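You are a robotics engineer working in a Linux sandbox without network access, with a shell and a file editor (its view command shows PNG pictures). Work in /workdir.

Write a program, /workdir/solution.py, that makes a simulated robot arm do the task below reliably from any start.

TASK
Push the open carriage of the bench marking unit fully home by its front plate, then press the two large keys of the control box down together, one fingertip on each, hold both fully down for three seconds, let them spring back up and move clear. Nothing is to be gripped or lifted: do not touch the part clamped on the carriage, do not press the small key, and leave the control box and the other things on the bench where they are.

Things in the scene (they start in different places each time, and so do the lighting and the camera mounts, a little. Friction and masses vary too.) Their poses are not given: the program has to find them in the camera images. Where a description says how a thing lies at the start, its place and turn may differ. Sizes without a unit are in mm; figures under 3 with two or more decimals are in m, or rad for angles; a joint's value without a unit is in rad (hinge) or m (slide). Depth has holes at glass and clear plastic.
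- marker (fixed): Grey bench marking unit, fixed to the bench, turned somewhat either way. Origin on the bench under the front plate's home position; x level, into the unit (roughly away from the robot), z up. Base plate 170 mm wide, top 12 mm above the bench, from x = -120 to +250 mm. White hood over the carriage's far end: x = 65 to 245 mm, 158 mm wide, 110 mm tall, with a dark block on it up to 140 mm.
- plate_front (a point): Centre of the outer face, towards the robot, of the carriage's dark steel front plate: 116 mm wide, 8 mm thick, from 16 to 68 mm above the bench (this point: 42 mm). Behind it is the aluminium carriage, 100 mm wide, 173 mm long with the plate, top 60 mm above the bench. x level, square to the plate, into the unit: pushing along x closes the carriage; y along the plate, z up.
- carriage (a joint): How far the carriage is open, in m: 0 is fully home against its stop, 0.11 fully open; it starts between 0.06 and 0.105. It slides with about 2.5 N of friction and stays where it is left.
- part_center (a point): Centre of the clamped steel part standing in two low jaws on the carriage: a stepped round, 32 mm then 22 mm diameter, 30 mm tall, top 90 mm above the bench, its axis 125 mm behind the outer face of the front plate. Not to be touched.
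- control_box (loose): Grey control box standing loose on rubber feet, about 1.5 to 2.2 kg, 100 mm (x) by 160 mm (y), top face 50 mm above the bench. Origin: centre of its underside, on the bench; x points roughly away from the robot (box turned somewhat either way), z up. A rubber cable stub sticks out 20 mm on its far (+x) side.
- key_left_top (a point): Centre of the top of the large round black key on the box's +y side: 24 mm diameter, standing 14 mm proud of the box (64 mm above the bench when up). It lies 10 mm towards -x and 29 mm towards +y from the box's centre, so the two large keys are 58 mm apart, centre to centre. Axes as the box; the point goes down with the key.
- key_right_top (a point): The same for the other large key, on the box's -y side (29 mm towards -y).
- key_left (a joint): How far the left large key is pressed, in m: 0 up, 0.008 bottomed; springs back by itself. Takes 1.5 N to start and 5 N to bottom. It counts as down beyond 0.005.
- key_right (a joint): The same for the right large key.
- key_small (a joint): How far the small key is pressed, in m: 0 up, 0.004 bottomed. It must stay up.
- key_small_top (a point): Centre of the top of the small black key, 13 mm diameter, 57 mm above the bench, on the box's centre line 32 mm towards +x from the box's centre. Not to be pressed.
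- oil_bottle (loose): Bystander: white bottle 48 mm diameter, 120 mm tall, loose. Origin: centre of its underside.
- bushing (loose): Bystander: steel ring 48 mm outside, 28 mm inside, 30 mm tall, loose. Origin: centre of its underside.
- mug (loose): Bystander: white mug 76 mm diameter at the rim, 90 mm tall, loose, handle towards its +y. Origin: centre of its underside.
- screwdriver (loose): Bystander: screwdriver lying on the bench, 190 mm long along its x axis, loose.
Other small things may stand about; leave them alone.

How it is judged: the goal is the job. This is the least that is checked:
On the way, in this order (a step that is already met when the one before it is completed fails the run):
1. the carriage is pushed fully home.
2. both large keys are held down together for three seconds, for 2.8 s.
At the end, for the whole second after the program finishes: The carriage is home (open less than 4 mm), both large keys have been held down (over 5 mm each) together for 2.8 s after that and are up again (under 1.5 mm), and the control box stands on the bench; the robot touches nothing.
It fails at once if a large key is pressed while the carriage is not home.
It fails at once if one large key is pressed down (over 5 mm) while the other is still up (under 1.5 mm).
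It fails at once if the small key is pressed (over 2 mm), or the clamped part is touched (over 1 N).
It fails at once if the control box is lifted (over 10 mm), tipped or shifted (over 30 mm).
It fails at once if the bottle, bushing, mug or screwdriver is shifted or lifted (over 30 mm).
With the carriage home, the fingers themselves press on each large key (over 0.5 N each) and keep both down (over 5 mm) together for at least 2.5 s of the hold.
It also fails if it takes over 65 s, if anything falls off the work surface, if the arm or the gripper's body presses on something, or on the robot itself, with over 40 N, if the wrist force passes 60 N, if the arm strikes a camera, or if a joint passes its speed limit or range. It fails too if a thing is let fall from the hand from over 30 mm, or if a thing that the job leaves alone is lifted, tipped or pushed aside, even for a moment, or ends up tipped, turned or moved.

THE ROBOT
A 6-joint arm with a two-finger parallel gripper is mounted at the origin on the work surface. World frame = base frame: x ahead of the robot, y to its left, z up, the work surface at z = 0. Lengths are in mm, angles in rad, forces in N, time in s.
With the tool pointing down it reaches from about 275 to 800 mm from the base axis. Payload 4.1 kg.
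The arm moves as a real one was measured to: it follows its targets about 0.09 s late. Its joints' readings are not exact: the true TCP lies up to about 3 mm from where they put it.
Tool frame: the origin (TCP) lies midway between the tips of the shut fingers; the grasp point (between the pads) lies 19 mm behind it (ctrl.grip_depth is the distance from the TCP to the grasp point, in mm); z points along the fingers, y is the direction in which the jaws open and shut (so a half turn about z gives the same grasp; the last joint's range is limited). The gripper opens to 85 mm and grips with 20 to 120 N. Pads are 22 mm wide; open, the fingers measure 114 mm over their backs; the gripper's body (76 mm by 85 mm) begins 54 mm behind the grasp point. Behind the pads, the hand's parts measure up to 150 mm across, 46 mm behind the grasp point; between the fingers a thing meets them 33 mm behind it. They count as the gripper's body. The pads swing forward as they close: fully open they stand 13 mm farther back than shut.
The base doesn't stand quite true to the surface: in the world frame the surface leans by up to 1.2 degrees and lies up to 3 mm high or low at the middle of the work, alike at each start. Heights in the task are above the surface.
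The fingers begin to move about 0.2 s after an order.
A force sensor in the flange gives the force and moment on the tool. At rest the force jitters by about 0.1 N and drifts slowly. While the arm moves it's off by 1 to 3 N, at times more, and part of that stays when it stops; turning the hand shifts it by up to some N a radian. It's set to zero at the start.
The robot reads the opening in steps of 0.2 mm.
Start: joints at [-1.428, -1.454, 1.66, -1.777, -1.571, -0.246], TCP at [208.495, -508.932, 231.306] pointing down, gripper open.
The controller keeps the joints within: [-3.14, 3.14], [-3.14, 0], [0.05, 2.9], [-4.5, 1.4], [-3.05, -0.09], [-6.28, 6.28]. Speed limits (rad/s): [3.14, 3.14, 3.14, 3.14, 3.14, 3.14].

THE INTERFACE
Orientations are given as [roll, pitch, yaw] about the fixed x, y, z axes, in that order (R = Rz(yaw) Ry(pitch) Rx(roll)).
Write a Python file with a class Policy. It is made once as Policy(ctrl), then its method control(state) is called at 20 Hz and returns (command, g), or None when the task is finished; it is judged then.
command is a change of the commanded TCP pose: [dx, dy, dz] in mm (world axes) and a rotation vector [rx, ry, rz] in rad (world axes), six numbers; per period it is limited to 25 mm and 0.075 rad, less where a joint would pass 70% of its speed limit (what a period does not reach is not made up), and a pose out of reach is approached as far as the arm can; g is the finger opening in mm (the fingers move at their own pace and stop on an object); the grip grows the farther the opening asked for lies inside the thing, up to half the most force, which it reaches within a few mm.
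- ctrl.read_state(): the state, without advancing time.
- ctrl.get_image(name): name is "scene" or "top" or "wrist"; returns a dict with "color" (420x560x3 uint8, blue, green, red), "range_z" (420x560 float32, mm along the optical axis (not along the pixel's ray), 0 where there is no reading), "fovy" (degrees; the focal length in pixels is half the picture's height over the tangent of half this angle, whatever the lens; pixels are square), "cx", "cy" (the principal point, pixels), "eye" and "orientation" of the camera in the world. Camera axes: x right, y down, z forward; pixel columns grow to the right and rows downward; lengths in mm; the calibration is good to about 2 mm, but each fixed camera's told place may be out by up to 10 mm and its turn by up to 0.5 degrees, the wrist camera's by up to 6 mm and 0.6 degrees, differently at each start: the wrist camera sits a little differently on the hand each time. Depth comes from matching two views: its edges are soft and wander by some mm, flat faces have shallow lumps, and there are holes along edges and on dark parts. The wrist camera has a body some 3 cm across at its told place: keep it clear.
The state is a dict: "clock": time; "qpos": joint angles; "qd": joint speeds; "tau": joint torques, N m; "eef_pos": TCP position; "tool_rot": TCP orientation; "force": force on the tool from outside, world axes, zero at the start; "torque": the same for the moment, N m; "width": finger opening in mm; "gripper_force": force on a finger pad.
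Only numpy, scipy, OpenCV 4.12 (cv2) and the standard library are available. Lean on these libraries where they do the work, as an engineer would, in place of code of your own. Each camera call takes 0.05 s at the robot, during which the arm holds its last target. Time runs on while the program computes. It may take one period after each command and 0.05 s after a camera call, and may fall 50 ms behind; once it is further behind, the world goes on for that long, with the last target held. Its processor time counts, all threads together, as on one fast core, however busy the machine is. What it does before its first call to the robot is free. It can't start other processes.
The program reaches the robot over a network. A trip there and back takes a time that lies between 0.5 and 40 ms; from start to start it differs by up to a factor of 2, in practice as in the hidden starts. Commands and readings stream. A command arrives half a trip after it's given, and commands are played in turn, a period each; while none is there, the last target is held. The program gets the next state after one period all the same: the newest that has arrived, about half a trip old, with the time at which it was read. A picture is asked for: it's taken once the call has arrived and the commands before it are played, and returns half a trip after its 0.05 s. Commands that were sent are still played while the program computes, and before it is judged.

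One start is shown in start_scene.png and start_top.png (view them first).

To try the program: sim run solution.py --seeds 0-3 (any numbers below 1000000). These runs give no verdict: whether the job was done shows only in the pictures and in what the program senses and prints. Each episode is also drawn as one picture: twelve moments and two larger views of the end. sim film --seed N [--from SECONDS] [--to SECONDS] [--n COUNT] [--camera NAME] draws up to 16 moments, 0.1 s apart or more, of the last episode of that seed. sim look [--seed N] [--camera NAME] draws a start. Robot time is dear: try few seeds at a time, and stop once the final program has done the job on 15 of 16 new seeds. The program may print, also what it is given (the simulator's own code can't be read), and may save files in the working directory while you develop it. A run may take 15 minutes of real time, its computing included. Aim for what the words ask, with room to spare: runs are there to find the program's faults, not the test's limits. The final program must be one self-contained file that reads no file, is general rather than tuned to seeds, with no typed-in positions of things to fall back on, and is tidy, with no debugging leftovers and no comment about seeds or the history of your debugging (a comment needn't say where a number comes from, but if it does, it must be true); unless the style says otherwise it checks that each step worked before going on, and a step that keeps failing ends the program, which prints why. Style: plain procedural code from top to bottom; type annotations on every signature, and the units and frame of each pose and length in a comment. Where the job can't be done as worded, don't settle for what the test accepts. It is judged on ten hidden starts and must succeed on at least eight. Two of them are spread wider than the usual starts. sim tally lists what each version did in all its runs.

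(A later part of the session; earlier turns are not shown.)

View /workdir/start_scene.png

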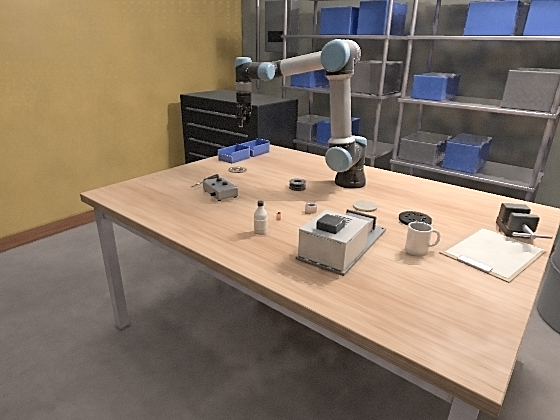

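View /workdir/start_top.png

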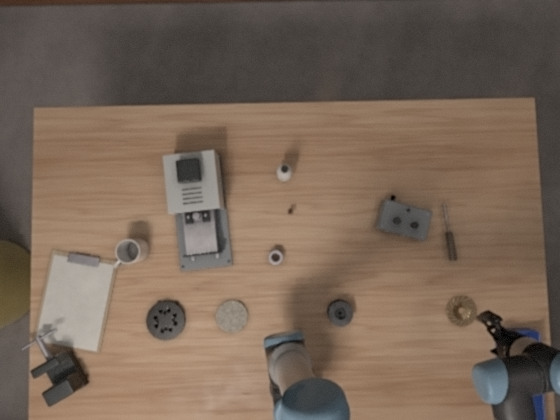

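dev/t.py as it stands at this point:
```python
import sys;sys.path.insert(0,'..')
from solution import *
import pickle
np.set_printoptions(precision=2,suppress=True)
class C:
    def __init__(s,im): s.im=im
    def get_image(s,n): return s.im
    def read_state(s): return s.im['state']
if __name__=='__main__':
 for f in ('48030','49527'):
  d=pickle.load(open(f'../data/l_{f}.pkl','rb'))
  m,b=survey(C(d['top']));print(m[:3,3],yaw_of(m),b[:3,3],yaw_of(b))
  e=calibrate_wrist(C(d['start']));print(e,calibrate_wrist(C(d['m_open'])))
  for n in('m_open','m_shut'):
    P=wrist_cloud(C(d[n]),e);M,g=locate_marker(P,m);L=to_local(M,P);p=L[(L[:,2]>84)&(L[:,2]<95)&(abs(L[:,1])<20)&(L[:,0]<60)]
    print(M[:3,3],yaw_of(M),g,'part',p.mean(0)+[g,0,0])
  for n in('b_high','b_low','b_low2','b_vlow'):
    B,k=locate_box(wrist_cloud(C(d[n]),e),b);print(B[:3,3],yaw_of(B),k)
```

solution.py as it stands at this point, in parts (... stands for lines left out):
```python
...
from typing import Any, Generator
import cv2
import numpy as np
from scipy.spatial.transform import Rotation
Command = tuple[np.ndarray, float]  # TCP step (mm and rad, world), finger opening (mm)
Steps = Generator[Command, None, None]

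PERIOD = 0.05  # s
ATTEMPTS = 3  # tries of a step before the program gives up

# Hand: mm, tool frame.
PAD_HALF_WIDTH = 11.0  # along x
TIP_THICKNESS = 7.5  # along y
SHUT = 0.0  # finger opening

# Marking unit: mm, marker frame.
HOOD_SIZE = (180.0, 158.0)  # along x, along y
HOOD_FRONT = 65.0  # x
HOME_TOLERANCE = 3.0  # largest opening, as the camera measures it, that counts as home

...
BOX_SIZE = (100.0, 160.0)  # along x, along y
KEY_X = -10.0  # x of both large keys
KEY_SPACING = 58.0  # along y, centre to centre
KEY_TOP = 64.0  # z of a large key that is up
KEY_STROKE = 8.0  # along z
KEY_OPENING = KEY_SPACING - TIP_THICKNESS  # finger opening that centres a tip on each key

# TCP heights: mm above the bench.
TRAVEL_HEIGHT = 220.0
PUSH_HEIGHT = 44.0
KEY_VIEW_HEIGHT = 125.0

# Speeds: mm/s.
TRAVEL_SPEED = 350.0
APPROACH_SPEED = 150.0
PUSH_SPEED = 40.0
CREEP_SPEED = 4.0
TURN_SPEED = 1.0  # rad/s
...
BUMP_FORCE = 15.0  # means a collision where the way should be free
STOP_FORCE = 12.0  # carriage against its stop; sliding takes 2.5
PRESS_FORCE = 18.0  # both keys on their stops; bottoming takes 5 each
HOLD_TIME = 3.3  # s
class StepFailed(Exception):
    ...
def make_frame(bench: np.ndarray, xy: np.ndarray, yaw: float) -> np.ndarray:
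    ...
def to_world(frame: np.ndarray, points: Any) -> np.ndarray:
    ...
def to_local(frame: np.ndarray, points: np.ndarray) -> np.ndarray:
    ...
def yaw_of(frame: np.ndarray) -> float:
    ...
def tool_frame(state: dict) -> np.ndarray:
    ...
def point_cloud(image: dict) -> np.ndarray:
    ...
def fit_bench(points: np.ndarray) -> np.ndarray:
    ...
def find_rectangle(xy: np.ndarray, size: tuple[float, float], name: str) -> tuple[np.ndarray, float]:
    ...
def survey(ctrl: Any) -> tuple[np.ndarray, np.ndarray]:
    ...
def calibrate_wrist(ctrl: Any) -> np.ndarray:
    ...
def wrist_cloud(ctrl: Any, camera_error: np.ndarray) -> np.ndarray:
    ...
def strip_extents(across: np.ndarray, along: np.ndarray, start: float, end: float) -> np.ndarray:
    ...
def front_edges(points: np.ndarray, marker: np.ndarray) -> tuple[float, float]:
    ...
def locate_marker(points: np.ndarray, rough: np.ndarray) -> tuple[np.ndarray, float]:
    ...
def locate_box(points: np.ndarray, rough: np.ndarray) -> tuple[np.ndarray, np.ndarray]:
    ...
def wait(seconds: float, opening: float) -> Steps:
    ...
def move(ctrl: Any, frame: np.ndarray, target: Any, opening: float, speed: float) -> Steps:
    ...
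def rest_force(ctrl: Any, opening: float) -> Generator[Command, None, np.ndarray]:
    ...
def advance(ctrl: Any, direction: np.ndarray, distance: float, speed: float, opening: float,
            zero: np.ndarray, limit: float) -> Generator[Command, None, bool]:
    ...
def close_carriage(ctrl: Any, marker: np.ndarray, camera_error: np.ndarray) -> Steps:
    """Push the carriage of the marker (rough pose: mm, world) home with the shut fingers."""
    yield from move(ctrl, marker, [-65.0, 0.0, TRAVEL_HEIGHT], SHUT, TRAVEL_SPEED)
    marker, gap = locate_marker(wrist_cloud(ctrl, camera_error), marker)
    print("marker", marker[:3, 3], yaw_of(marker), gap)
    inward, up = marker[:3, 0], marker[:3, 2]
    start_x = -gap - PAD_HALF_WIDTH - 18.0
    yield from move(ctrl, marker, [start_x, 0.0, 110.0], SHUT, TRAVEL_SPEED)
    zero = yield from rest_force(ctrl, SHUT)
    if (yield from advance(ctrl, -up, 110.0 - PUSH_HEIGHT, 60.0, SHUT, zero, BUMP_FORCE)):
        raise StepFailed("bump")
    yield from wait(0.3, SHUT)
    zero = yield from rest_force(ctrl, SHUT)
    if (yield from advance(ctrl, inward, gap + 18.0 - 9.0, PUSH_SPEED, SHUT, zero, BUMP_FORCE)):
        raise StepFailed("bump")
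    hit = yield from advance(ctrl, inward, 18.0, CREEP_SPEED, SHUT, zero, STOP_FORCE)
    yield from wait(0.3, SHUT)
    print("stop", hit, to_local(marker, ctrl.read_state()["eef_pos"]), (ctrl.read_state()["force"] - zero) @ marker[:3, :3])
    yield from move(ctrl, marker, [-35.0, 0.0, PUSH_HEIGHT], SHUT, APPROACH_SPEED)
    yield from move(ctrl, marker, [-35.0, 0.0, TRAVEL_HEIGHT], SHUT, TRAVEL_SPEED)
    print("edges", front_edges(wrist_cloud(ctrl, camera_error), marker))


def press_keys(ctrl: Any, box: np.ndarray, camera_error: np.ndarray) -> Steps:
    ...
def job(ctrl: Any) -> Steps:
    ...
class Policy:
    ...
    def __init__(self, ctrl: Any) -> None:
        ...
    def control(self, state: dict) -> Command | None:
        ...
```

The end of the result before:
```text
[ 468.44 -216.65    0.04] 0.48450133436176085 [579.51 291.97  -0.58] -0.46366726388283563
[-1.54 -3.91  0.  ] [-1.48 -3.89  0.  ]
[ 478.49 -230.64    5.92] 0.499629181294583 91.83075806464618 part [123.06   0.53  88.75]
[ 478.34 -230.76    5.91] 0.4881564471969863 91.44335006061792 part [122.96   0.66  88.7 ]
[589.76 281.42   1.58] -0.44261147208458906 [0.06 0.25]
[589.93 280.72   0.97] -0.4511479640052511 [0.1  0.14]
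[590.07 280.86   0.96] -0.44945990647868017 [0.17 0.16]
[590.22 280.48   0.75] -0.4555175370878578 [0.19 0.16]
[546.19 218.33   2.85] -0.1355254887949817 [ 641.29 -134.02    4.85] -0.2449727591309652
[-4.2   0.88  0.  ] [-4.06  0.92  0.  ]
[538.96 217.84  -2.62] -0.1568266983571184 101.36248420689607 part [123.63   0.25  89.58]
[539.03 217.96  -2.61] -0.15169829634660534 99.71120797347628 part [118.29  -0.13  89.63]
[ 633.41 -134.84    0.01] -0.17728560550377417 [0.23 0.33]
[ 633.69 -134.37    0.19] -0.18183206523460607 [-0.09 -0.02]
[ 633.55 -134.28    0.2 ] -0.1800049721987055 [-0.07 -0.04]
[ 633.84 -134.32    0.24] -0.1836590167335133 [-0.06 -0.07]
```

```bash
cd /workdir; python3 - <<'E'
s=open('solution.py').read()
s=s.replace("SHUT = 0.0  # finger opening","SHUT, OPEN = 0.0, 85.0  # finger openings")
s=s.replace("[-65.0, 0.0, TRAVEL_HEIGHT], SHUT","[-50.0, 0.0, TRAVEL_HEIGHT], OPEN").replace("[-35.0, 0.0, TRAVEL_HEIGHT], SHUT","[-50.0, 0.0, TRAVEL_HEIGHT], KEY_OPENING").replace("TRAVEL_HEIGHT = 220.0","TRAVEL_HEIGHT = 230.0")
s=s.replace("[-35.0, 0.0, PUSH_HEIGHT], SHUT","[-50.0, 0.0, PUSH_HEIGHT], SHUT")
open('solution.py','w').write(s)
E
cat solution.py dev/tail.py > dev/logged.py; sim run dev/logged.py --seeds 1-2
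```

```text
seed 1: ran (33.27 s, 0.53 s of it while the program computed)
  peaks (forces smoothed over 0.04 s; joint_speed as a share of its limit): {'wrist_N': 24.19, 'joint_speed': 0.33}
  printed:
    [-1.50150975 -3.89124776  0.        ]
    marker [ 478.18673978 -230.98722898    5.99241338] 0.4920521794522082 91.38534852746236
    stop True [-9.93333959 -0.39452023 44.16482843] [-16.28351451   1.66738098   8.19666754]
    edges (0.4279066822755399, 64.8670875538217)
    box [589.25864468 281.44627322   1.6682467 ] -0.4488324124086593 [0.13014587 0.20303214]
    box [590.21287902 279.70155751   1.08017724] -0.4498201478714835 [0.27082512 0.24638131]
    press True [-9.80436842  0.1061445  49.62789746] [-8.47977943 -7.77812573 21.90741462]
    box [590.02357496 279.90218557   1.09233858] -0.4492183607899407 [0.31317412 0.24379686]
    log 48030
seed 2: ran (32.08 s, 0.43 s of it while the program computed)
  peaks (forces smoothed over 0.04 s; joint_speed as a share of its limit): {'wrist_N': 23.53, 'joint_speed': 0.28}
  printed:
    [-4.29348044  0.88724878  0.        ]
    marker [538.82144593 217.84699776  -2.63538489] -0.15792275012167142 101.51762524279856
    stop True [-11.1594533    0.29200674  44.01857062] [-17.20173497  -2.63347092  12.53048579]
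    edges (0.17875216643763386, 65.0054180836229)
    box [ 6.33464247e+02 -1.34798738e+02 -2.19690642e-02] -0.1926661413051422 [0.26446567 0.39790116]
    box [ 6.33514107e+02 -1.34376403e+02  1.85498617e-01] -0.1885158578108612 [0.0274964  0.01520836]
    press True [-9.81538745e+00 -3.84741026e-03  5.37124744e+01] [-11.44223656   0.93581847  21.33546567]
    box [ 6.33751409e+02 -1.34631861e+02  2.02903586e-01] -0.19145470729266992 [-0.04052229  0.07771922]
    log 49527
seed 1 drawn, picture: /workdir/pics/film_7_1.png
seed 2 drawn, picture: /workdir/pics/film_7_2.png
2 run
```

View /workdir/pics/film_7_1.png

```bash
cd /workdir/dev; cat > f.py <<'E'
from t import *
for f in sys.argv[1:]:
    log,ims=pickle.load(open(f'../data/r_{f}.pkl','rb'))
    print(f)
    last=None
    for i,(s,r) in enumerate(log):
        T=tool_frame(s)
        if s['eef_pos'][2]<76 and r is not None and (i%4==0 or np.linalg.norm(s['force']-log[i-1][0]['force'])>1.2):
            print(f"{s['clock']:.2f}",s['eef_pos'],'cmd',round(np.linalg.norm(r[0][:3]),2),'F',s['force']@T[:3,:3],'M',(s['torque']@T[:3,:3]*1000).round(),round(s['width'],1),round(s['gripper_force'],1))
E
python3 f.py 48030 49527
```

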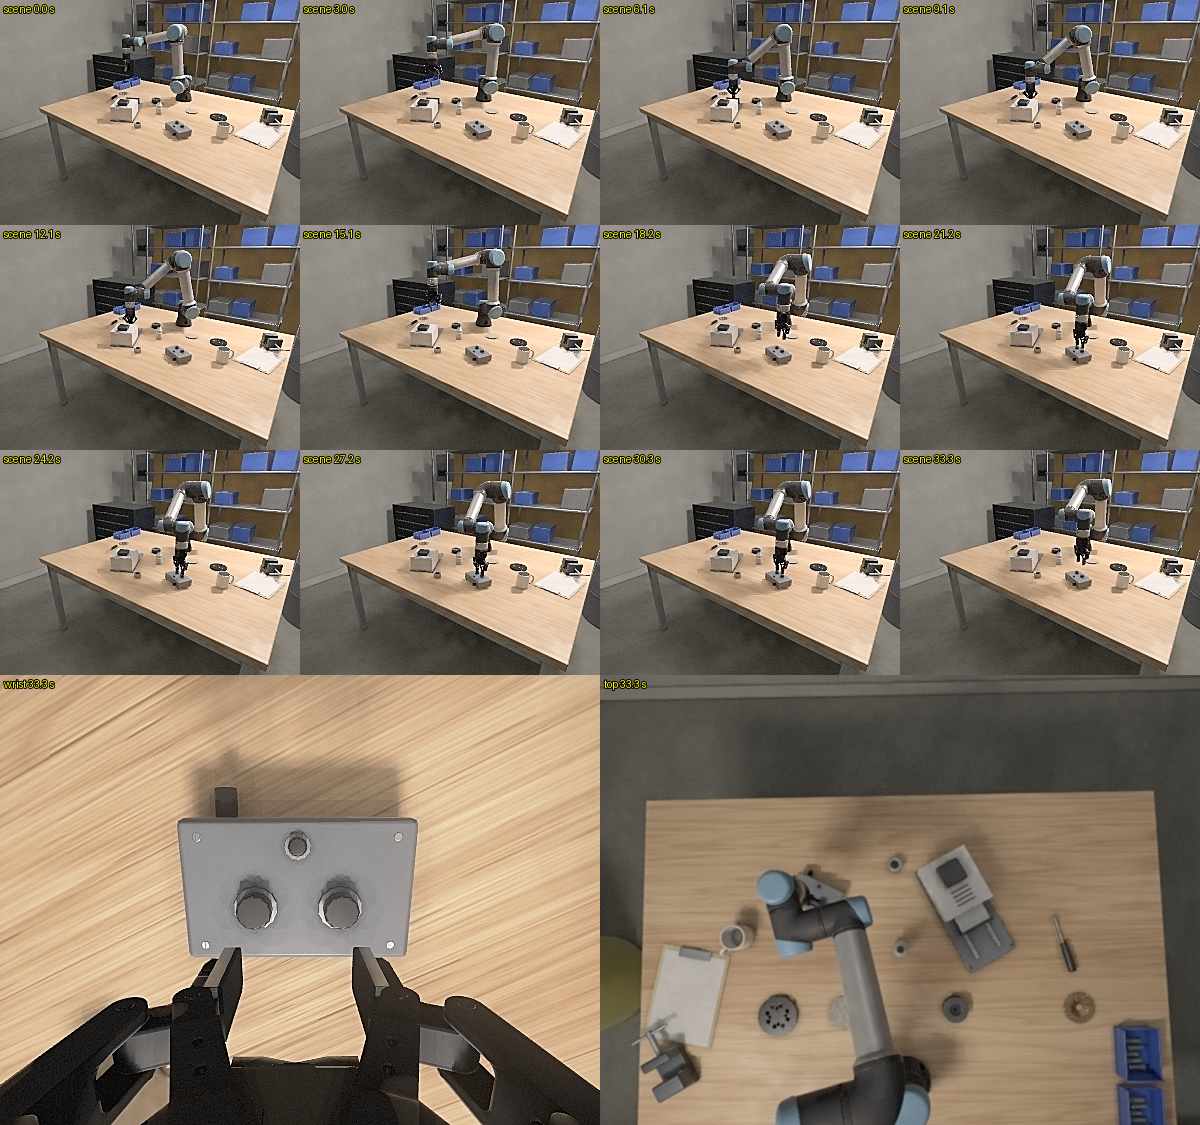

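```text
48030
5.42 [ 372.46 -287.32   74.73] cmd 3.0 F [ 3.08 -4.55 -0.05] M [  47.   57. -104.] 0.0 0.0
5.62 [ 372.41 -287.42   62.74] cmd 3.0 F [ 2.72 -5.41 -0.32] M [ 35.  33. -92.] 0.0 0.0
5.83 [ 372.28 -287.43   51.86] cmd 0.0 F [ 3.15 -4.42  0.49] M [ 25.  24. -86.] 0.0 0.0
6.03 [ 372.33 -287.48   51.  ] cmd 0.0 F [ 2.86 -4.96  0.09] M [  32.   46. -104.] 0.0 0.0
6.22 [ 372.35 -287.5    51.04] cmd 1.97 F [ 3.24 -5.   -0.25] M [ 40.  37. -98.] 0.0 0.0
6.42 [ 375.98 -285.56   51.  ] cmd 1.97 F [ 3.55 -5.33 -0.32] M [  36.   18. -112.] 0.0 0.0
6.58 [ 381.17 -282.79   50.95] cmd 1.97 F [ 3.57 -5.35 -0.09] M [  25.   40. -109.] 0.0 0.0
6.62 [ 382.9  -281.86   50.92] cmd 1.97 F [ 3.84 -4.81 -0.27] M [ 29.  34. -84.] 0.0 0.0
6.78 [ 388.02 -279.1    50.87] cmd 1.97 F [ 0.09 -5.51 -1.1 ] M [ 225. -596.  -89.] 0.0 1.0
6.83 [ 389.66 -278.22   50.85] cmd 1.97 F [ 0.54 -6.08 -1.14] M [ 228. -661.  -92.] 0.0 1.4
7.03 [ 396.58 -274.56   50.81] cmd 1.97 F [ 0.47 -4.92 -1.36] M [ 123. -676.  -83.] 0.0 1.4
7.22 [ 403.55 -270.88   50.76] cmd 1.97 F [-0.13 -4.3  -0.76] M [  24. -692.  -73.] 0.0 1.4
7.42 [ 410.51 -267.19   50.72] cmd 1.97 F [-0.5  -4.45 -1.03] M [ -69. -699.  -89.] 0.0 1.4
7.62 [ 417.46 -263.5    50.66] cmd 1.97 F [ 0.45 -4.14 -0.57] M [-162. -693.  -84.] 0.0 1.4
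7.83 [ 424.42 -259.83   50.62] cmd 1.97 F [ 0.33 -4.19 -1.75] M [-252. -691.  -69.] 0.0 1.4
7.88 [ 426.16 -258.91   50.62] cmd 1.97 F [ 0.61 -3.45 -0.8 ] M [-287. -706.  -91.] 0.0 1.4
7.97 [ 429.63 -257.06   50.57] cmd 1.97 F [ 0.78 -2.72 -1.37] M [-321. -696.  -82.] 0.0 1.4
8.03 [ 431.36 -256.15   50.56] cmd 1.97 F [ 0.44 -3.44 -1.14] M [-341. -702.  -60.] 0.0 1.4
8.22 [ 438.31 -252.45   50.51] cmd 1.97 F [ 0.31 -3.41 -0.97] M [-405. -697.  -84.] 0.0 1.4
8.43 [ 445.28 -248.78   50.47] cmd 1.97 F [-0.23 -2.77 -0.77] M [-504. -706.  -73.] 0.0 1.4
8.62 [ 452.23 -245.08   50.41] cmd 1.97 F [ 0.44 -2.69 -1.3 ] M [-606. -704.  -79.] 0.0 1.4
8.82 [ 459.17 -241.42   50.38] cmd 0.2 F [ 0.28 -2.32 -1.06] M [-566. -590.  -67.] 0.0 1.3
9.03 [ 461.3  -240.14   50.29] cmd 0.2 F [ 0.37 -2.95 -1.01] M [-440. -616.  -53.] 0.0 1.3
9.22 [ 462.   -239.78   50.3 ] cmd 0.2 F [ 0.7  -2.86 -1.4 ] M [-454. -610.  -71.] 0.0 1.3
9.43 [ 462.72 -239.42   50.3 ] cmd 0.2 F [ 0.31 -3.28 -1.04] M [-446. -616.  -75.] 0.0 1.3
9.62 [ 463.41 -239.02   50.27] cmd 0.2 F [ 0.6  -2.88 -1.65] M [-464. -614.  -76.] 0.0 1.3
9.82 [ 464.12 -238.66   50.28] cmd 0.2 F [ 0.31 -3.12 -1.56] M [-476. -607.  -87.] 0.0 1.3
10.03 [ 464.84 -238.29   50.28] cmd 0.2 F [ 0.1  -2.99 -1.09] M [-488. -612.  -69.] 0.0 1.3
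10.22 [ 465.53 -237.91   50.27] cmd 0.2 F [ 0.48 -2.57 -1.15] M [-480. -597.  -68.] 0.0 1.3
10.43 [ 466.24 -237.54   50.27] cmd 0.2 F [ 0.62 -2.66 -1.48] M [-513. -609.  -73.] 0.0 1.3
10.62 [ 466.95 -237.17   50.27] cmd 0.2 F [ 0.93 -2.46 -1.01] M [-502. -614.  -67.] 0.0 1.3
10.82 [ 467.66 -236.78   50.27] cmd 0.2 F [ 0.85 -2.66 -1.15] M [-510. -613.  -52.] 0.0 1.3
11.03 [ 468.35 -236.42   50.25] cmd 0.2 F [ 1.37 -2.5  -1.12] M [-526. -599.  -76.] 0.0 1.3
11.22 [ 469.06 -236.03   50.24] cmd 0.2 F [ 0.75 -2.21 -0.95] M [-543. -609.  -58.] 0.0 1.3
11.43 [ 469.66 -235.75   50.25] cmd 0.2 F [-1.85 -3.03 -2.59] M [ -318. -1397.   -76.] 0.0 2.8
11.47 [ 469.69 -235.71   50.23] cmd 0.2 F [-4.42 -3.47 -3.8 ] M [ -144. -1933.   -83.] 0.0 3.9
11.53 [ 469.74 -235.71   50.23] cmd 0.2 F [-6.37 -4.38 -4.83] M [   16. -2450.   -86.] 0.0 5.0
11.57 [ 469.77 -235.69   50.23] cmd 0.2 F [-8.31 -4.83 -6.  ] M [  182. -2971.   -87.] 0.0 6.0
11.62 [ 469.8  -235.67   50.23] cmd 0.0 F [-10.51  -5.65  -6.94] M [  382. -3511.  -105.] 0.0 7.0
11.68 [ 469.85 -235.66   50.24] cmd 0.0 F [-12.41  -6.06  -8.22] M [  552. -3993.  -121.] 0.0 8.0
11.82 [ 469.86 -235.66   50.26] cmd 0.0 F [-13.29  -6.5   -8.29] M [  659. -4198.  -126.] 0.0 8.4
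12.03 [ 469.65 -235.83   50.27] cmd 5.38 F [-3.75 -3.79 -3.37] M [   -8. -1856.   -82.] 0.0 3.9
12.07 [ 468.66 -236.11   50.18] cmd 6.57 F [ 5.08 -4.4   0.34] M [  46.  208. -102.] 0.0 0.0
12.22 [ 455.51 -243.18   50.14] cmd 5.28 F [ 3.53 -5.81 -1.18] M [ 32.  52. -97.] 0.0 0.0
12.28 [ 449.63 -246.23   50.16] cmd 3.44 F [ 3.41 -5.05 -0.05] M [ 19.   1. -91.] 0.0 0.0
12.38 [ 439.79 -251.14   50.19] cmd 0.0 F [ 2.08 -4.73  0.34] M [  27. -107.  -70.] 0.0 0.0
12.43 [ 437.02 -252.5    50.24] cmd 0.0 F [ 2.47 -4.91 -0.84] M [ 36. -74. -85.] 0.0 0.0
12.62 [ 435.35 -253.31   50.26] cmd 0.0 F [ 3.71 -5.24 -0.88] M [  36.   34. -108.] 0.0 0.0
12.82 [ 435.27 -253.18   50.8 ] cmd 7.66 F [ 3.76 -5.17 -0.02] M [   6.   47. -101.] 0.0 0.0
12.88 [ 435.16 -253.08   53.08] cmd 10.35 F [ 3.79 -4.95  1.3 ] M [ 30.  52. -87.] 0.0 0.0
19.32 [581.29 284.09  73.23] cmd 0.0 F [ 0.85 -3.09  0.61] M [ 33.  13. -52.] 50.5 0.0
19.52 [581.49 284.15  73.09] cmd 0.0 F [ 1.12 -2.96  0.31] M [ 21.  -7. -44.] 50.5 0.0
19.73 [581.5  284.14  73.11] cmd 0.0 F [ 0.77 -3.28  0.28] M [ 39.  15. -59.] 50.5 0.0
19.93 [581.51 284.15  72.88] cmd 0.2 F [ 0.95 -3.15  0.53] M [ 27.  -1. -55.] 50.5 0.0
20.12 [581.49 284.15  72.09] cmd 0.2 F [ 0.53 -3.07  0.06] M [ 36.  -1. -58.] 50.5 0.0
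20.32 [581.5  284.15  71.31] cmd 0.2 F [ 0.54 -3.03  0.26] M [ 26.   3. -45.] 50.5 0.0
20.52 [581.48 284.15  70.49] cmd 0.2 F [ 0.84 -3.16  0.11] M [ 22.  -4. -42.] 50.5 0.0
20.73 [581.47 284.15  69.68] cmd 0.2 F [ 0.72 -2.27 -0.37] M [ 15.  24. -52.] 50.5 0.0
20.93 [581.49 284.13  68.9 ] cmd 0.2 F [ 0.73 -2.42 -0.26] M [ 25.   0. -57.] 50.5 0.0
21.12 [581.48 284.16  68.1 ] cmd 0.2 F [ 0.77 -2.44 -0.25] M [ 21.   6. -52.] 50.5 0.0
21.32 [581.48 284.12  67.29] cmd 0.2 F [ 0.86 -2.79 -0.17] M [  3.  -1. -45.] 50.5 0.0
21.52 [581.49 284.15  66.51] cmd 0.2 F [ 0.64 -2.93 -0.46] M [ 30.  16. -58.] 50.5 0.0
21.73 [581.45 284.14  65.67] cmd 0.2 F [ 0.43 -2.48 -0.6 ] M [ 20.  -4. -47.] 50.5 0.0
21.93 [581.45 284.15  64.9 ] cmd 0.2 F [ 0.38 -2.7  -0.29] M [ 30.  14. -62.] 50.5 0.0
22.12 [581.45 284.13  64.09] cmd 0.2 F [ 0.36 -2.87 -0.16] M [ 27.  31. -50.] 50.5 0.0
22.32 [581.45 284.13  63.28] cmd 0.2 F [ 0.37 -3.12 -0.02] M [ 24.  12. -43.] 50.5 0.0
22.52 [581.44 284.14  62.49] cmd 0.2 F [ 0.34 -2.6  -0.75] M [ 21.  16. -54.] 50.5 0.0
22.73 [581.44 284.13  61.69] cmd 0.2 F [ 0.51 -3.32 -0.53] M [ 33.   4. -59.] 50.5 0.0
22.93 [581.45 284.13  60.89] cmd 0.2 F [ 0.63 -3.46 -0.76] M [ 20.  25. -67.] 50.5 0.0
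23.12 [581.43 284.14  60.09] cmd 0.2 F [-0.   -3.38 -0.86] M [ 16.   7. -63.] 50.5 0.0
23.32 [581.43 284.14  59.3 ] cmd 0.2 F [ 0.05 -3.26 -0.64] M [  4.  25. -69.] 50.5 0.0
23.38 [581.46 284.12  59.14] cmd 0.2 F [-0.07 -2.84 -2.32] M [-102.  -96.  -45.] 50.5 0.7
23.43 [581.48 284.14  59.01] cmd 0.2 F [-0.71 -2.56 -3.58] M [-231. -236.  -44.] 50.5 1.4
23.52 [581.47 284.15  58.7 ] cmd 0.2 F [-0.84 -2.41 -3.82] M [-272. -261.  -40.] 50.5 1.5
23.73 [581.49 284.13  57.93] cmd 0.2 F [-1.11 -2.08 -4.01] M [-337. -336.  -23.] 50.5 1.8
23.93 [581.51 284.14  57.2 ] cmd 0.2 F [-1.01 -1.74 -4.66] M [-441. -407.  -55.] 50.5 2.1
24.12 [581.48 284.14  56.41] cmd 0.2 F [-1.23 -1.11 -5.35] M [-506. -483.  -44.] 50.5 2.5
24.32 [581.47 284.14  55.66] cmd 0.2 F [-1.89 -1.31 -6.25] M [-590. -551.  -17.] 50.5 2.8
24.52 [581.5  284.12  54.91] cmd 0.2 F [-1.97 -1.   -6.2 ] M [-658. -607.  -33.] 50.5 3.1
24.73 [581.52 284.11  54.15] cmd 0.2 F [-2.3  -0.81 -7.43] M [-747. -677.  -45.] 50.5 3.4
24.93 [581.5  284.12  53.39] cmd 0.2 F [-2.6  -0.26 -7.73] M [-806. -750.  -29.] 50.5 3.8
25.12 [581.5  284.11  52.64] cmd 0.2 F [-2.62 -0.08 -8.47] M [-891. -802.  -24.] 50.5 4.1
25.32 [581.51 284.12  51.88] cmd 0.2 F [-2.43 -0.04 -9.45] M [-978. -865.  -31.] 50.5 4.4
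25.52 [581.55 284.12  51.16] cmd 0.2 F [-2.99  0.37 -9.8 ] M [-1049.  -937.   -14.] 50.5 4.7
25.57 [581.52 284.11  50.96] cmd 0.2 F [ -4.05   1.15 -12.63] M [-1302. -1201.   -36.] 50.5 6.1
25.62 [581.53 284.13  50.89] cmd 0.2 F [ -4.72   2.02 -14.59] M [-1583. -1411.   -32.] 50.5 7.2
25.68 [581.57 284.11  50.83] cmd 0.2 F [ -5.56   2.61 -16.58] M [-1855. -1638.   -42.] 50.5 8.2
25.73 [581.6  284.13  50.79] cmd 0.0 F [ -6.38   3.19 -19.21] M [-2088. -1878.   -37.] 50.5 9.4
25.77 [581.61 284.13  50.72] cmd 0.0 F [ -7.22   4.2  -21.48] M [-2341. -2119.   -46.] 50.5 10.5
25.93 [581.61 284.15  50.72] cmd 0.0 F [ -7.25   4.22 -21.6 ] M [-2438. -2185.   -21.] 50.5 10.6
26.19 [581.62 284.15  50.73] cmd 0.0 F [ -7.65   4.55 -21.42] M [-2438. -2204.   -29.] 50.5 10.6
26.39 [581.63 284.14  50.74] cmd 0.0 F [ -7.55   4.52 -21.57] M [-2453. -2190.   -17.] 50.5 10.6
26.59 [581.61 284.15  50.72] cmd 0.0 F [ -7.66   4.38 -21.65] M [-2423. -2182.   -31.] 50.5 10.6
26.79 [581.63 284.14  50.74] cmd 0.0 F [ -7.5    4.33 -21.62] M [-2444. -2194.   -22.] 50.5 10.6
26.99 [581.61 284.13  50.71] cmd 0.0 F [ -7.52   4.21 -21.49] M [-2453. -2191.   -37.] 50.5 10.6
27.19 [581.61 284.15  50.72] cmd 0.0 F [ -7.55   4.34 -21.68] M [-2443. -2196.   -35.] 50.5 10.6
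27.39 [581.63 284.14  50.73] cmd 0.0 F [ -7.59   4.52 -21.4 ] M [-2435. -2186.   -34.] 50.5 10.6
27.59 [581.62 284.14  50.72] cmd 0.0 F [ -7.41   4.6  -21.38] M [-2450. -2188.    -6.] 50.5 10.6
27.79 [581.61 284.14  50.74] cmd 0.0 F [ -7.36   4.38 -21.51] M [-2444. -2176.   -35.] 50.5 10.6
27.99 [581.62 284.15  50.73] cmd 0.0 F [ -7.47   4.37 -21.56] M [-2444. -2184.   -35.] 50.5 10.6
28.19 [581.62 284.14  50.73] cmd 0.0 F [ -7.49   4.3  -21.54] M [-2449. -2194.   -24.] 50.5 10.6
28.39 [581.61 284.15  50.71] cmd 0.0 F [ -7.38   4.59 -21.58] M [-2418. -2192.   -21.] 50.5 10.6
28.59 [581.61 284.17  50.73] cmd 0.0 F [ -7.48   4.53 -21.63] M [-2431. -2191.   -17.] 50.5 10.6
28.79 [581.62 284.16  50.74] cmd 0.0 F [ -7.46   4.48 -21.56] M [-2442. -2171.    -9.] 50.5 10.6
28.99 [581.62 284.15  50.73] cmd 0.0 F [ -7.52   4.53 -21.43] M [-2426. -2196.   -24.] 50.5 10.6
29.19 [581.62 284.13  50.73] cmd 0.0 F [ -7.43   4.49 -21.32] M [-2431. -2187.   -29.] 50.5 10.6
29.39 [581.63 284.15  50.73] cmd 0.1 F [ -7.32   4.31 -21.75] M [-2435. -2187.   -19.] 50.5 10.6
29.54 [581.59 284.13  50.81] cmd 0.65 F [ -5.92   3.23 -17.96] M [-2079. -1802.   -22.] 50.5 8.8
29.59 [581.52 284.12  50.94] cmd 0.81 F [ -4.45   2.12 -13.62] M [-1627. -1455.    -9.] 50.5 6.7
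29.64 [581.48 284.11  51.15] cmd 0.97 F [-2.88  0.47 -9.42] M [-1085.  -954.   -35.] 50.5 4.7
29.79 [581.47 284.11  53.31] cmd 1.31 F [-2.56 -0.2  -7.23] M [-785. -739.  -17.] 50.5 3.8
29.89 [581.45 284.13  55.54] cmd 1.44 F [-1.2  -1.08 -5.4 ] M [-542. -521.  -37.] 50.5 2.8
29.94 [581.43 284.14  56.78] cmd 1.46 F [-1.37 -1.75 -4.38] M [-387. -413.  -40.] 50.5 2.2
29.99 [581.42 284.16  58.08] cmd 1.46 F [-0.86 -2.47 -3.08] M [-223. -293.  -46.] 50.5 1.7
30.04 [581.39 284.14  59.42] cmd 1.44 F [ 0.51 -2.91 -0.32] M [ 50.  25. -40.] 50.5 0.0
30.19 [581.31 284.13  63.5 ] cmd 1.22 F [ 0.03 -3.16  0.42] M [ 35.  -3. -43.] 50.5 0.0
30.39 [581.3  284.13  68.47] cmd 0.65 F [-0.09 -3.93  0.06] M [ 32. -15. -66.] 50.5 0.0
30.59 [581.3  284.13  71.3 ] cmd 0.0 F [ 0.51 -3.66  0.3 ] M [ 38. -11. -69.] 50.5 0.0
30.79 [581.27 284.13  71.71] cmd 0.0 F [ 0.36 -3.72  0.2 ] M [ 38. -11. -56.] 50.5 0.0
30.99 [581.26 284.12  71.7 ] cmd 2.73 F [ 0.58 -3.64  0.48] M [ 28.   3. -58.] 50.5 0.0
49527
6.71 [410.21 239.1   71.34] cmd 3.0 F [ 0.77 -0.9   0.66] M [23. -7.  8.] 0.0 0.0
6.81 [410.18 239.04  65.33] cmd 3.0 F [ 0.96 -1.   -0.77] M [23. -3.  7.] 0.0 0.0
7.01 [410.13 238.92  53.33] cmd 3.0 F [ 0.09 -0.67 -0.77] M [8. 3. 2.] 0.0 0.0
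7.21 [409.98 238.77  42.43] cmd 0.0 F [-0.93 -1.17  0.02] M [-6. -3. 21.] 0.0 0.0
7.41 [410.07 238.8   41.59] cmd 0.0 F [-1.25 -1.36 -0.64] M [-1. 11.  8.] 0.0 0.0
7.61 [410.08 238.79  41.61] cmd 1.97 F [-0.79 -1.42 -0.61] M [-2. 10. 20.] 0.0 0.0
7.81 [414.2  238.17  41.65] cmd 1.97 F [-1.09 -1.04  0.35] M [10. -3. 23.] 0.0 0.0
8.01 [421.94 236.9   41.59] cmd 1.97 F [ 0.03 -0.83 -0.49] M [13. -2. 12.] 0.0 0.0
8.16 [427.73 236.    41.57] cmd 1.97 F [-4.02 -0.44 -2.94] M [ -76. -797.   -3.] -0.0 1.6
8.21 [429.58 235.72  41.53] cmd 1.97 F [-3.46 -0.74 -1.62] M [ -67. -690.    6.] -0.0 1.4
8.41 [437.35 234.49  41.53] cmd 1.97 F [-2.62 -0.87 -2.12] M [ -32. -714.   -6.] -0.0 1.4
8.61 [445.16 233.29  41.53] cmd 1.97 F [-3.05 -0.52 -1.45] M [  36. -701.    4.] -0.0 1.4
8.81 [452.96 232.07  41.52] cmd 1.97 F [-2.35 -0.28 -2.1 ] M [ 117. -708.  -18.] 0.0 1.4
8.86 [454.9  231.77  41.51] cmd 1.97 F [-3.13 -1.22 -2.26] M [ 112. -726.  -15.] 0.0 1.4
9.01 [460.77 230.83  41.52] cmd 1.97 F [-3.63 -1.57 -2.15] M [ 162. -713.  -16.] 0.0 1.4
9.16 [466.6  229.92  41.5 ] cmd 1.97 F [-3.02 -0.77 -1.48] M [ 197. -727.   -5.] 0.0 1.4
9.21 [468.55 229.63  41.5 ] cmd 1.97 F [-3.23 -1.25 -1.36] M [ 220. -703.   -6.] 0.0 1.4
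9.41 [476.35 228.42  41.5 ] cmd 1.97 F [-3.66 -2.04 -2.23] M [ 278. -714.    0.] 0.0 1.4
9.61 [484.15 227.2   41.49] cmd 1.97 F [-3.38 -2.17 -2.36] M [ 310. -706.   -4.] 0.0 1.4
9.81 [491.96 225.97  41.49] cmd 1.97 F [-3.68 -2.44 -1.75] M [ 373. -720.   -9.] 0.0 1.4
10.01 [499.76 224.76  41.48] cmd 1.97 F [-3.54 -2.53 -2.45] M [ 426. -699.  -17.] 0.0 1.4
10.21 [507.56 223.55  41.48] cmd 1.97 F [-3.32 -2.58 -1.99] M [ 463. -716.  -21.] 0.0 1.4
10.41 [515.36 222.32  41.47] cmd 0.2 F [-3.42 -2.88 -2.45] M [ 537. -716.  -25.] 0.0 1.4
10.61 [519.48 221.61  41.41] cmd 0.2 F [-3.04 -2.22 -1.61] M [ 469. -615.  -30.] 0.0 1.3
10.81 [520.29 221.5   41.43] cmd 0.2 F [-2.81 -2.8  -1.63] M [ 460. -623.  -22.] 0.0 1.3
11.01 [521.07 221.37  41.44] cmd 0.2 F [-2.68 -1.99 -1.74] M [ 477. -632.  -25.] 0.0 1.3
11.21 [521.86 221.24  41.43] cmd 0.2 F [-2.58 -2.08 -1.92] M [ 463. -630.  -24.] 0.0 1.3
11.41 [522.64 221.15  41.44] cmd 0.2 F [-2.94 -2.31 -2.18] M [ 470. -633.  -17.] 0.0 1.3
11.61 [523.45 221.    41.44] cmd 0.2 F [-3.22 -2.64 -1.78] M [ 473. -622.  -21.] 0.0 1.3
11.81 [524.24 220.88  41.45] cmd 0.2 F [-2.37 -2.2  -1.99] M [ 484. -636.  -34.] 0.0 1.3
12.01 [525.03 220.75  41.44] cmd 0.2 F [-2.47 -2.34 -2.33] M [ 475. -634.  -22.] 0.0 1.3
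12.21 [525.82 220.62  41.43] cmd 0.2 F [-2.26 -2.52 -1.57] M [ 487. -616.  -30.] 0.0 1.3
12.41 [526.61 220.52  41.43] cmd 0.2 F [-2.64 -2.68 -1.77] M [ 504. -634.  -24.] 0.0 1.3
12.61 [527.38 220.39  41.43] cmd 0.2 F [-2.56 -2.2  -1.44] M [ 500. -635.  -22.] 0.0 1.3
12.76 [527.83 220.33  41.4 ] cmd 0.2 F [-6.94 -1.43 -5.29] M [  342. -1674.   -34.] 0.0 3.4
12.81 [527.89 220.33  41.41] cmd 0.2 F [-9.61 -0.93 -7.13] M [  166. -2319.   -28.] 0.0 4.7
12.86 [527.92 220.33  41.41] cmd 0.2 F [-12.18  -0.17  -8.89] M [   14. -2974.   -15.] 0.0 6.0
12.91 [527.95 220.33  41.4 ] cmd 0.0 F [-14.74   0.29 -10.87] M [ -162. -3626.   -43.] 0.0 7.4
12.96 [527.99 220.33  41.38] cmd 0.0 F [-17.05   0.96 -12.79] M [ -353. -4271.    -1.] 0.0 8.7
13.01 [528.02 220.32  41.41] cmd 0.0 F [-18.25   1.15 -13.15] M [ -412. -4474.   -18.] 0.0 9.1
13.21 [528.   220.33  41.4 ] cmd 1.18 F [-18.22   1.34 -12.92] M [ -438. -4469.   -17.] 0.0 9.1
13.31 [527.78 220.43  41.44] cmd 5.2 F [-6.85 -1.4  -4.42] M [  235. -1697.   -34.] 0.0 3.5
13.36 [526.72 220.43  41.48] cmd 6.36 F [ 1.28 -0.57 -0.13] M [ 13. 170.  11.] 0.0 0.0
13.41 [523.46 220.88  41.43] cmd 6.75 F [ 0.89 -0.35  0.36] M [ 30. 131.   8.] 0.0 0.0
13.61 [500.14 224.46  41.39] cmd 1.16 F [-0.41 -0.55  0.31] M [ 10. -87. -11.] 0.0 0.0
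13.71 [492.43 225.51  41.47] cmd 0.0 F [-1.06 -0.57  0.45] M [  16. -122.   -8.] 0.0 0.0
13.81 [490.8  225.72  41.53] cmd 0.0 F [ 0.15 -1.1   0.29] M [ 20. -22.  -6.] 0.0 0.0
14.01 [490.69 225.69  41.45] cmd 1.58 F [ 0.49 -0.86  0.68] M [ 29.  -2. -23.] 0.0 0.0
14.21 [490.34 225.68  49.19] cmd 12.68 F [-0.46 -1.3   1.95] M [26.  5.  8.] 0.0 0.0
14.31 [490.39 225.91  67.36] cmd 16.0 F [ 0.62 -2.23  1.91] M [10. -1. -1.] 10.9 0.0
19.18 [ 623.4  -131.56   75.91] cmd 0.0 F [-0.64 -1.66  0.98] M [19. 17. -1.] 50.5 0.0
19.23 [ 623.57 -131.58   73.38] cmd 0.0 F [ 0.07 -1.09  0.19] M [ 6. 25.  2.] 50.5 0.0
19.32 [ 623.77 -131.64   72.1 ] cmd 0.0 F [-0.25 -1.35 -0.44] M [ 4.  5. -2.] 50.5 0.0
19.52 [ 623.86 -131.67   72.17] cmd 0.0 F [ 0.23 -1.3  -0.37] M [ 3. -5.  1.] 50.5 0.0
19.73 [ 623.87 -131.69   72.17] cmd 0.2 F [ 0.09 -1.03 -0.22] M [ 2. -7. -4.] 50.5 0.0
19.93 [ 623.88 -131.71   71.78] cmd 0.2 F [-0.13 -1.36  0.08] M [ 5.  7. -1.] 50.5 0.0
20.12 [ 623.87 -131.7    70.98] cmd 0.2 F [-0.04 -1.07  0.39] M [25. -2.  8.] 50.5 0.0
20.32 [ 623.85 -131.7    70.14] cmd 0.2 F [-0.22 -1.06  0.14] M [24. 10. -5.] 50.5 0.0
20.52 [ 623.87 -131.71   69.38] cmd 0.2 F [-0.27 -1.    0.57] M [17. -2. 19.] 50.5 0.0
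20.73 [ 623.85 -131.73   68.55] cmd 0.2 F [ 0.07 -1.12  0.47] M [ 26.   1. -18.] 50.5 0.0
20.93 [ 623.86 -131.73   67.77] cmd 0.2 F [-0.29 -1.21  0.08] M [13. -1.  6.] 50.5 0.0
21.12 [ 623.87 -131.74   66.97] cmd 0.2 F [-0.3  -1.25  0.07] M [13.  1. 20.] 50.5 0.0
21.32 [ 623.85 -131.75   66.17] cmd 0.2 F [-0.25 -1.36  0.07] M [ 7. -6. -1.] 50.5 0.0
21.52 [ 623.84 -131.78   65.36] cmd 0.2 F [-0.33 -1.19  0.01] M [12.  2.  6.] 50.5 0.0
21.73 [ 623.84 -131.76   64.55] cmd 0.2 F [-0.03 -1.11 -0.06] M [29. 14.  8.] 50.5 0.0
21.93 [ 623.85 -131.78   63.77] cmd 0.2 F [ 0.03 -0.77 -0.06] M [ 8. 12. -1.] 50.5 0.0
22.12 [ 623.86 -131.8    63.  ] cmd 0.2 F [ 0.3  -0.8  -0.29] M [ 16.  -8. -12.] 50.5 0.0
22.27 [ 623.85 -131.79   62.36] cmd 0.2 F [-0.2  -0.8  -1.98] M [ 73. -89. -17.] 50.5 0.7
22.32 [ 623.86 -131.8    62.23] cmd 0.2 F [-0.54 -0.78 -1.98] M [  68. -174.   -9.] 50.5 0.7
22.52 [ 623.87 -131.81   61.55] cmd 0.2 F [-1.65 -0.56 -3.28] M [  74. -454.  -20.] 50.5 1.6
22.73 [ 623.89 -131.81   60.83] cmd 0.2 F [-2.27 -0.78 -4.19] M [  87. -556.  -20.] 50.5 1.9
22.93 [ 623.89 -131.84   60.07] cmd 0.2 F [-2.47 -0.95 -4.7 ] M [  98. -663.  -22.] 50.5 2.3
23.12 [ 623.89 -131.83   59.3 ] cmd 0.2 F [-3.3  -0.94 -6.2 ] M [ 131. -752.  -24.] 50.5 2.6
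23.32 [ 623.89 -131.84   58.52] cmd 0.2 F [-3.56 -1.22 -6.29] M [ 138. -838.  -18.] 50.5 2.9
23.52 [ 623.9  -131.87   57.79] cmd 0.2 F [-4.19 -0.9  -7.42] M [ 157. -947.   -7.] 50.5 3.2
23.73 [ 623.89 -131.89   57.03] cmd 0.2 F [-4.68 -1.05 -7.74] M [  174. -1064.     6.] 50.5 3.6
23.93 [ 623.9  -131.86   56.28] cmd 0.2 F [-4.92 -1.24 -8.78] M [  190. -1155.    -9.] 50.5 3.9
24.12 [ 623.91 -131.9    55.51] cmd 0.2 F [-4.53 -1.76 -9.72] M [  185. -1255.     1.] 50.5 4.2
24.32 [ 623.91 -131.9    54.75] cmd 0.2 F [ -5.21  -1.84 -10.1 ] M [  207. -1340.   -10.] 50.5 4.5
24.48 [ 623.92 -131.91   54.2 ] cmd 0.2 F [ -5.91  -1.63 -12.46] M [  313. -1624.   -12.] 50.5 5.8
24.52 [ 623.96 -131.92   54.13] cmd 0.2 F [ -7.54  -1.68 -14.62] M [  400. -2038.    -1.] 50.5 6.9
24.57 [ 623.98 -131.9    54.07] cmd 0.2 F [ -8.44  -1.79 -16.98] M [  469. -2344.    10.] 50.5 8.0
24.62 [ 623.98 -131.92   53.97] cmd 0.0 F [ -9.55  -1.95 -19.17] M [  564. -2656.    -4.] 50.5 9.0
24.68 [ 624.   -131.92   53.91] cmd 0.0 F [-10.75  -1.76 -21.12] M [  633. -2979.   -10.] 50.5 10.0
24.73 [ 624.   -131.93   53.88] cmd 0.0 F [-11.36  -1.99 -21.7 ] M [  643. -3113.   -17.] 50.5 10.3
24.93 [ 624.02 -131.91   53.9 ] cmd 0.0 F [-11.18  -1.85 -21.55] M [  638. -3092.    -6.] 50.5 10.2
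25.19 [ 624.01 -131.91   53.88] cmd 0.0 F [-11.44  -1.88 -21.33] M [  649. -3115.    13.] 50.5 10.2
25.39 [ 624.02 -131.93   53.91] cmd 0.0 F [-11.24  -2.05 -21.41] M [  626. -3103.    -6.] 50.5 10.2
25.59 [ 624.02 -131.92   53.91] cmd 0.0 F [-11.53  -1.7  -21.33] M [  641. -3105.    -6.] 50.5 10.2
25.79 [ 624.01 -131.93   53.91] cmd 0.0 F [-11.6   -1.77 -21.38] M [  648. -3102.   -11.] 50.5 10.2
25.99 [ 624.02 -131.92   53.91] cmd 0.0 F [-11.24  -1.61 -21.22] M [  638. -3110.   -10.] 50.5 10.2
26.19 [ 624.01 -131.92   53.89] cmd 0.0 F [-11.13  -1.7  -21.4 ] M [  639. -3093.    -7.] 50.5 10.2
26.39 [ 624.02 -131.92   53.9 ] cmd 0.0 F [-11.19  -1.68 -21.28] M [  653. -3114.    -2.] 50.5 10.2
26.59 [ 624.02 -131.93   53.92] cmd 0.0 F [-11.24  -1.82 -21.45] M [  662. -3104.   -20.] 50.5 10.2
26.79 [ 624.03 -131.95   53.93] cmd 0.0 F [-11.46  -1.61 -21.28] M [  650. -3101.     4.] 50.5 10.2
26.99 [ 624.02 -131.93   53.9 ] cmd 0.0 F [-11.58  -1.78 -21.32] M [  652. -3099.    11.] 50.5 10.2
27.19 [ 624.04 -131.91   53.93] cmd 0.0 F [-11.17  -1.7  -21.13] M [  640. -3101.     7.] 50.5 10.2
27.39 [ 624.02 -131.92   53.91] cmd 0.0 F [-11.53  -1.72 -21.07] M [  658. -3101.   -11.] 50.5 10.2
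27.59 [ 624.02 -131.92   53.92] cmd 0.0 F [-11.49  -1.57 -21.36] M [  637. -3088.    14.] 50.5 10.2
27.79 [ 624.02 -131.93   53.92] cmd 0.0 F [-11.27  -1.68 -21.5 ] M [  643. -3103.    -0.] 50.5 10.2
27.99 [ 624.02 -131.95   53.92] cmd 0.0 F [-11.49  -1.94 -21.34] M [  644. -3100.    -5.] 50.5 10.2
28.19 [ 624.02 -131.93   53.91] cmd 0.0 F [-11.04  -1.65 -21.25] M [  631. -3108.   -18.] 50.5 10.2
28.39 [ 624.   -131.93   53.91] cmd 0.55 F [-10.81  -1.71 -20.49] M [  614. -2976.   -17.] 50.5 9.8
28.44 [ 623.99 -131.91   54.04] cmd 0.75 F [ -9.57  -1.66 -17.37] M [  504. -2607.     6.] 50.5 8.4
28.49 [ 623.92 -131.9    54.18] cmd 0.93 F [ -7.18  -1.56 -12.22] M [  328. -1941.   -18.] 50.5 5.8
28.54 [ 623.89 -131.89   54.5 ] cmd 1.09 F [-4.61 -1.38 -9.72] M [  249. -1377.   -28.] 50.5 4.6
28.59 [ 623.89 -131.87   55.13] cmd 1.22 F [-4.43 -1.28 -8.7 ] M [  254. -1264.   -35.] 50.5 4.3
28.69 [ 623.87 -131.83   57.04] cmd 1.39 F [-2.9  -1.19 -7.25] M [ 236. -996.  -28.] 50.5 3.5
28.79 [ 623.85 -131.8    59.46] cmd 1.43 F [-1.92 -1.67 -5.55] M [ 211. -649.  -21.] 50.5 2.4
28.84 [ 623.84 -131.75   60.79] cmd 1.39 F [-1.26 -1.5  -4.4 ] M [ 188. -446.  -18.] 50.5 1.9
28.89 [ 623.84 -131.73   62.14] cmd 1.32 F [-0.7  -1.96 -2.12] M [ 174. -244.  -14.] 50.5 1.2
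28.94 [ 623.77 -131.72   63.4 ] cmd 1.22 F [-0.44 -1.28  0.23] M [20. -2.  2.] 50.5 0.0
28.99 [ 623.73 -131.73   64.69] cmd 1.09 F [ 0.04 -1.28 -0.09] M [18. 15.  8.] 50.5 0.0
29.19 [ 623.7  -131.68   69.15] cmd 0.33 F [ 0.06 -0.06 -0.13] M [18. -4.  0.] 50.5 0.0
29.39 [ 623.7  -131.69   70.84] cmd 0.0 F [-0.67 -0.56  0.28] M [28.  9. -1.] 50.5 0.0
29.59 [ 623.66 -131.67   70.86] cmd 0.0 F [-0.57 -0.59 -0.23] M [14. 13. 22.] 50.5 0.0
29.79 [ 623.37 -131.58   72.45] cmd 5.65 F [-0.59 -0.53  1.08] M [21. 26. 18.] 50.5 0.0
```

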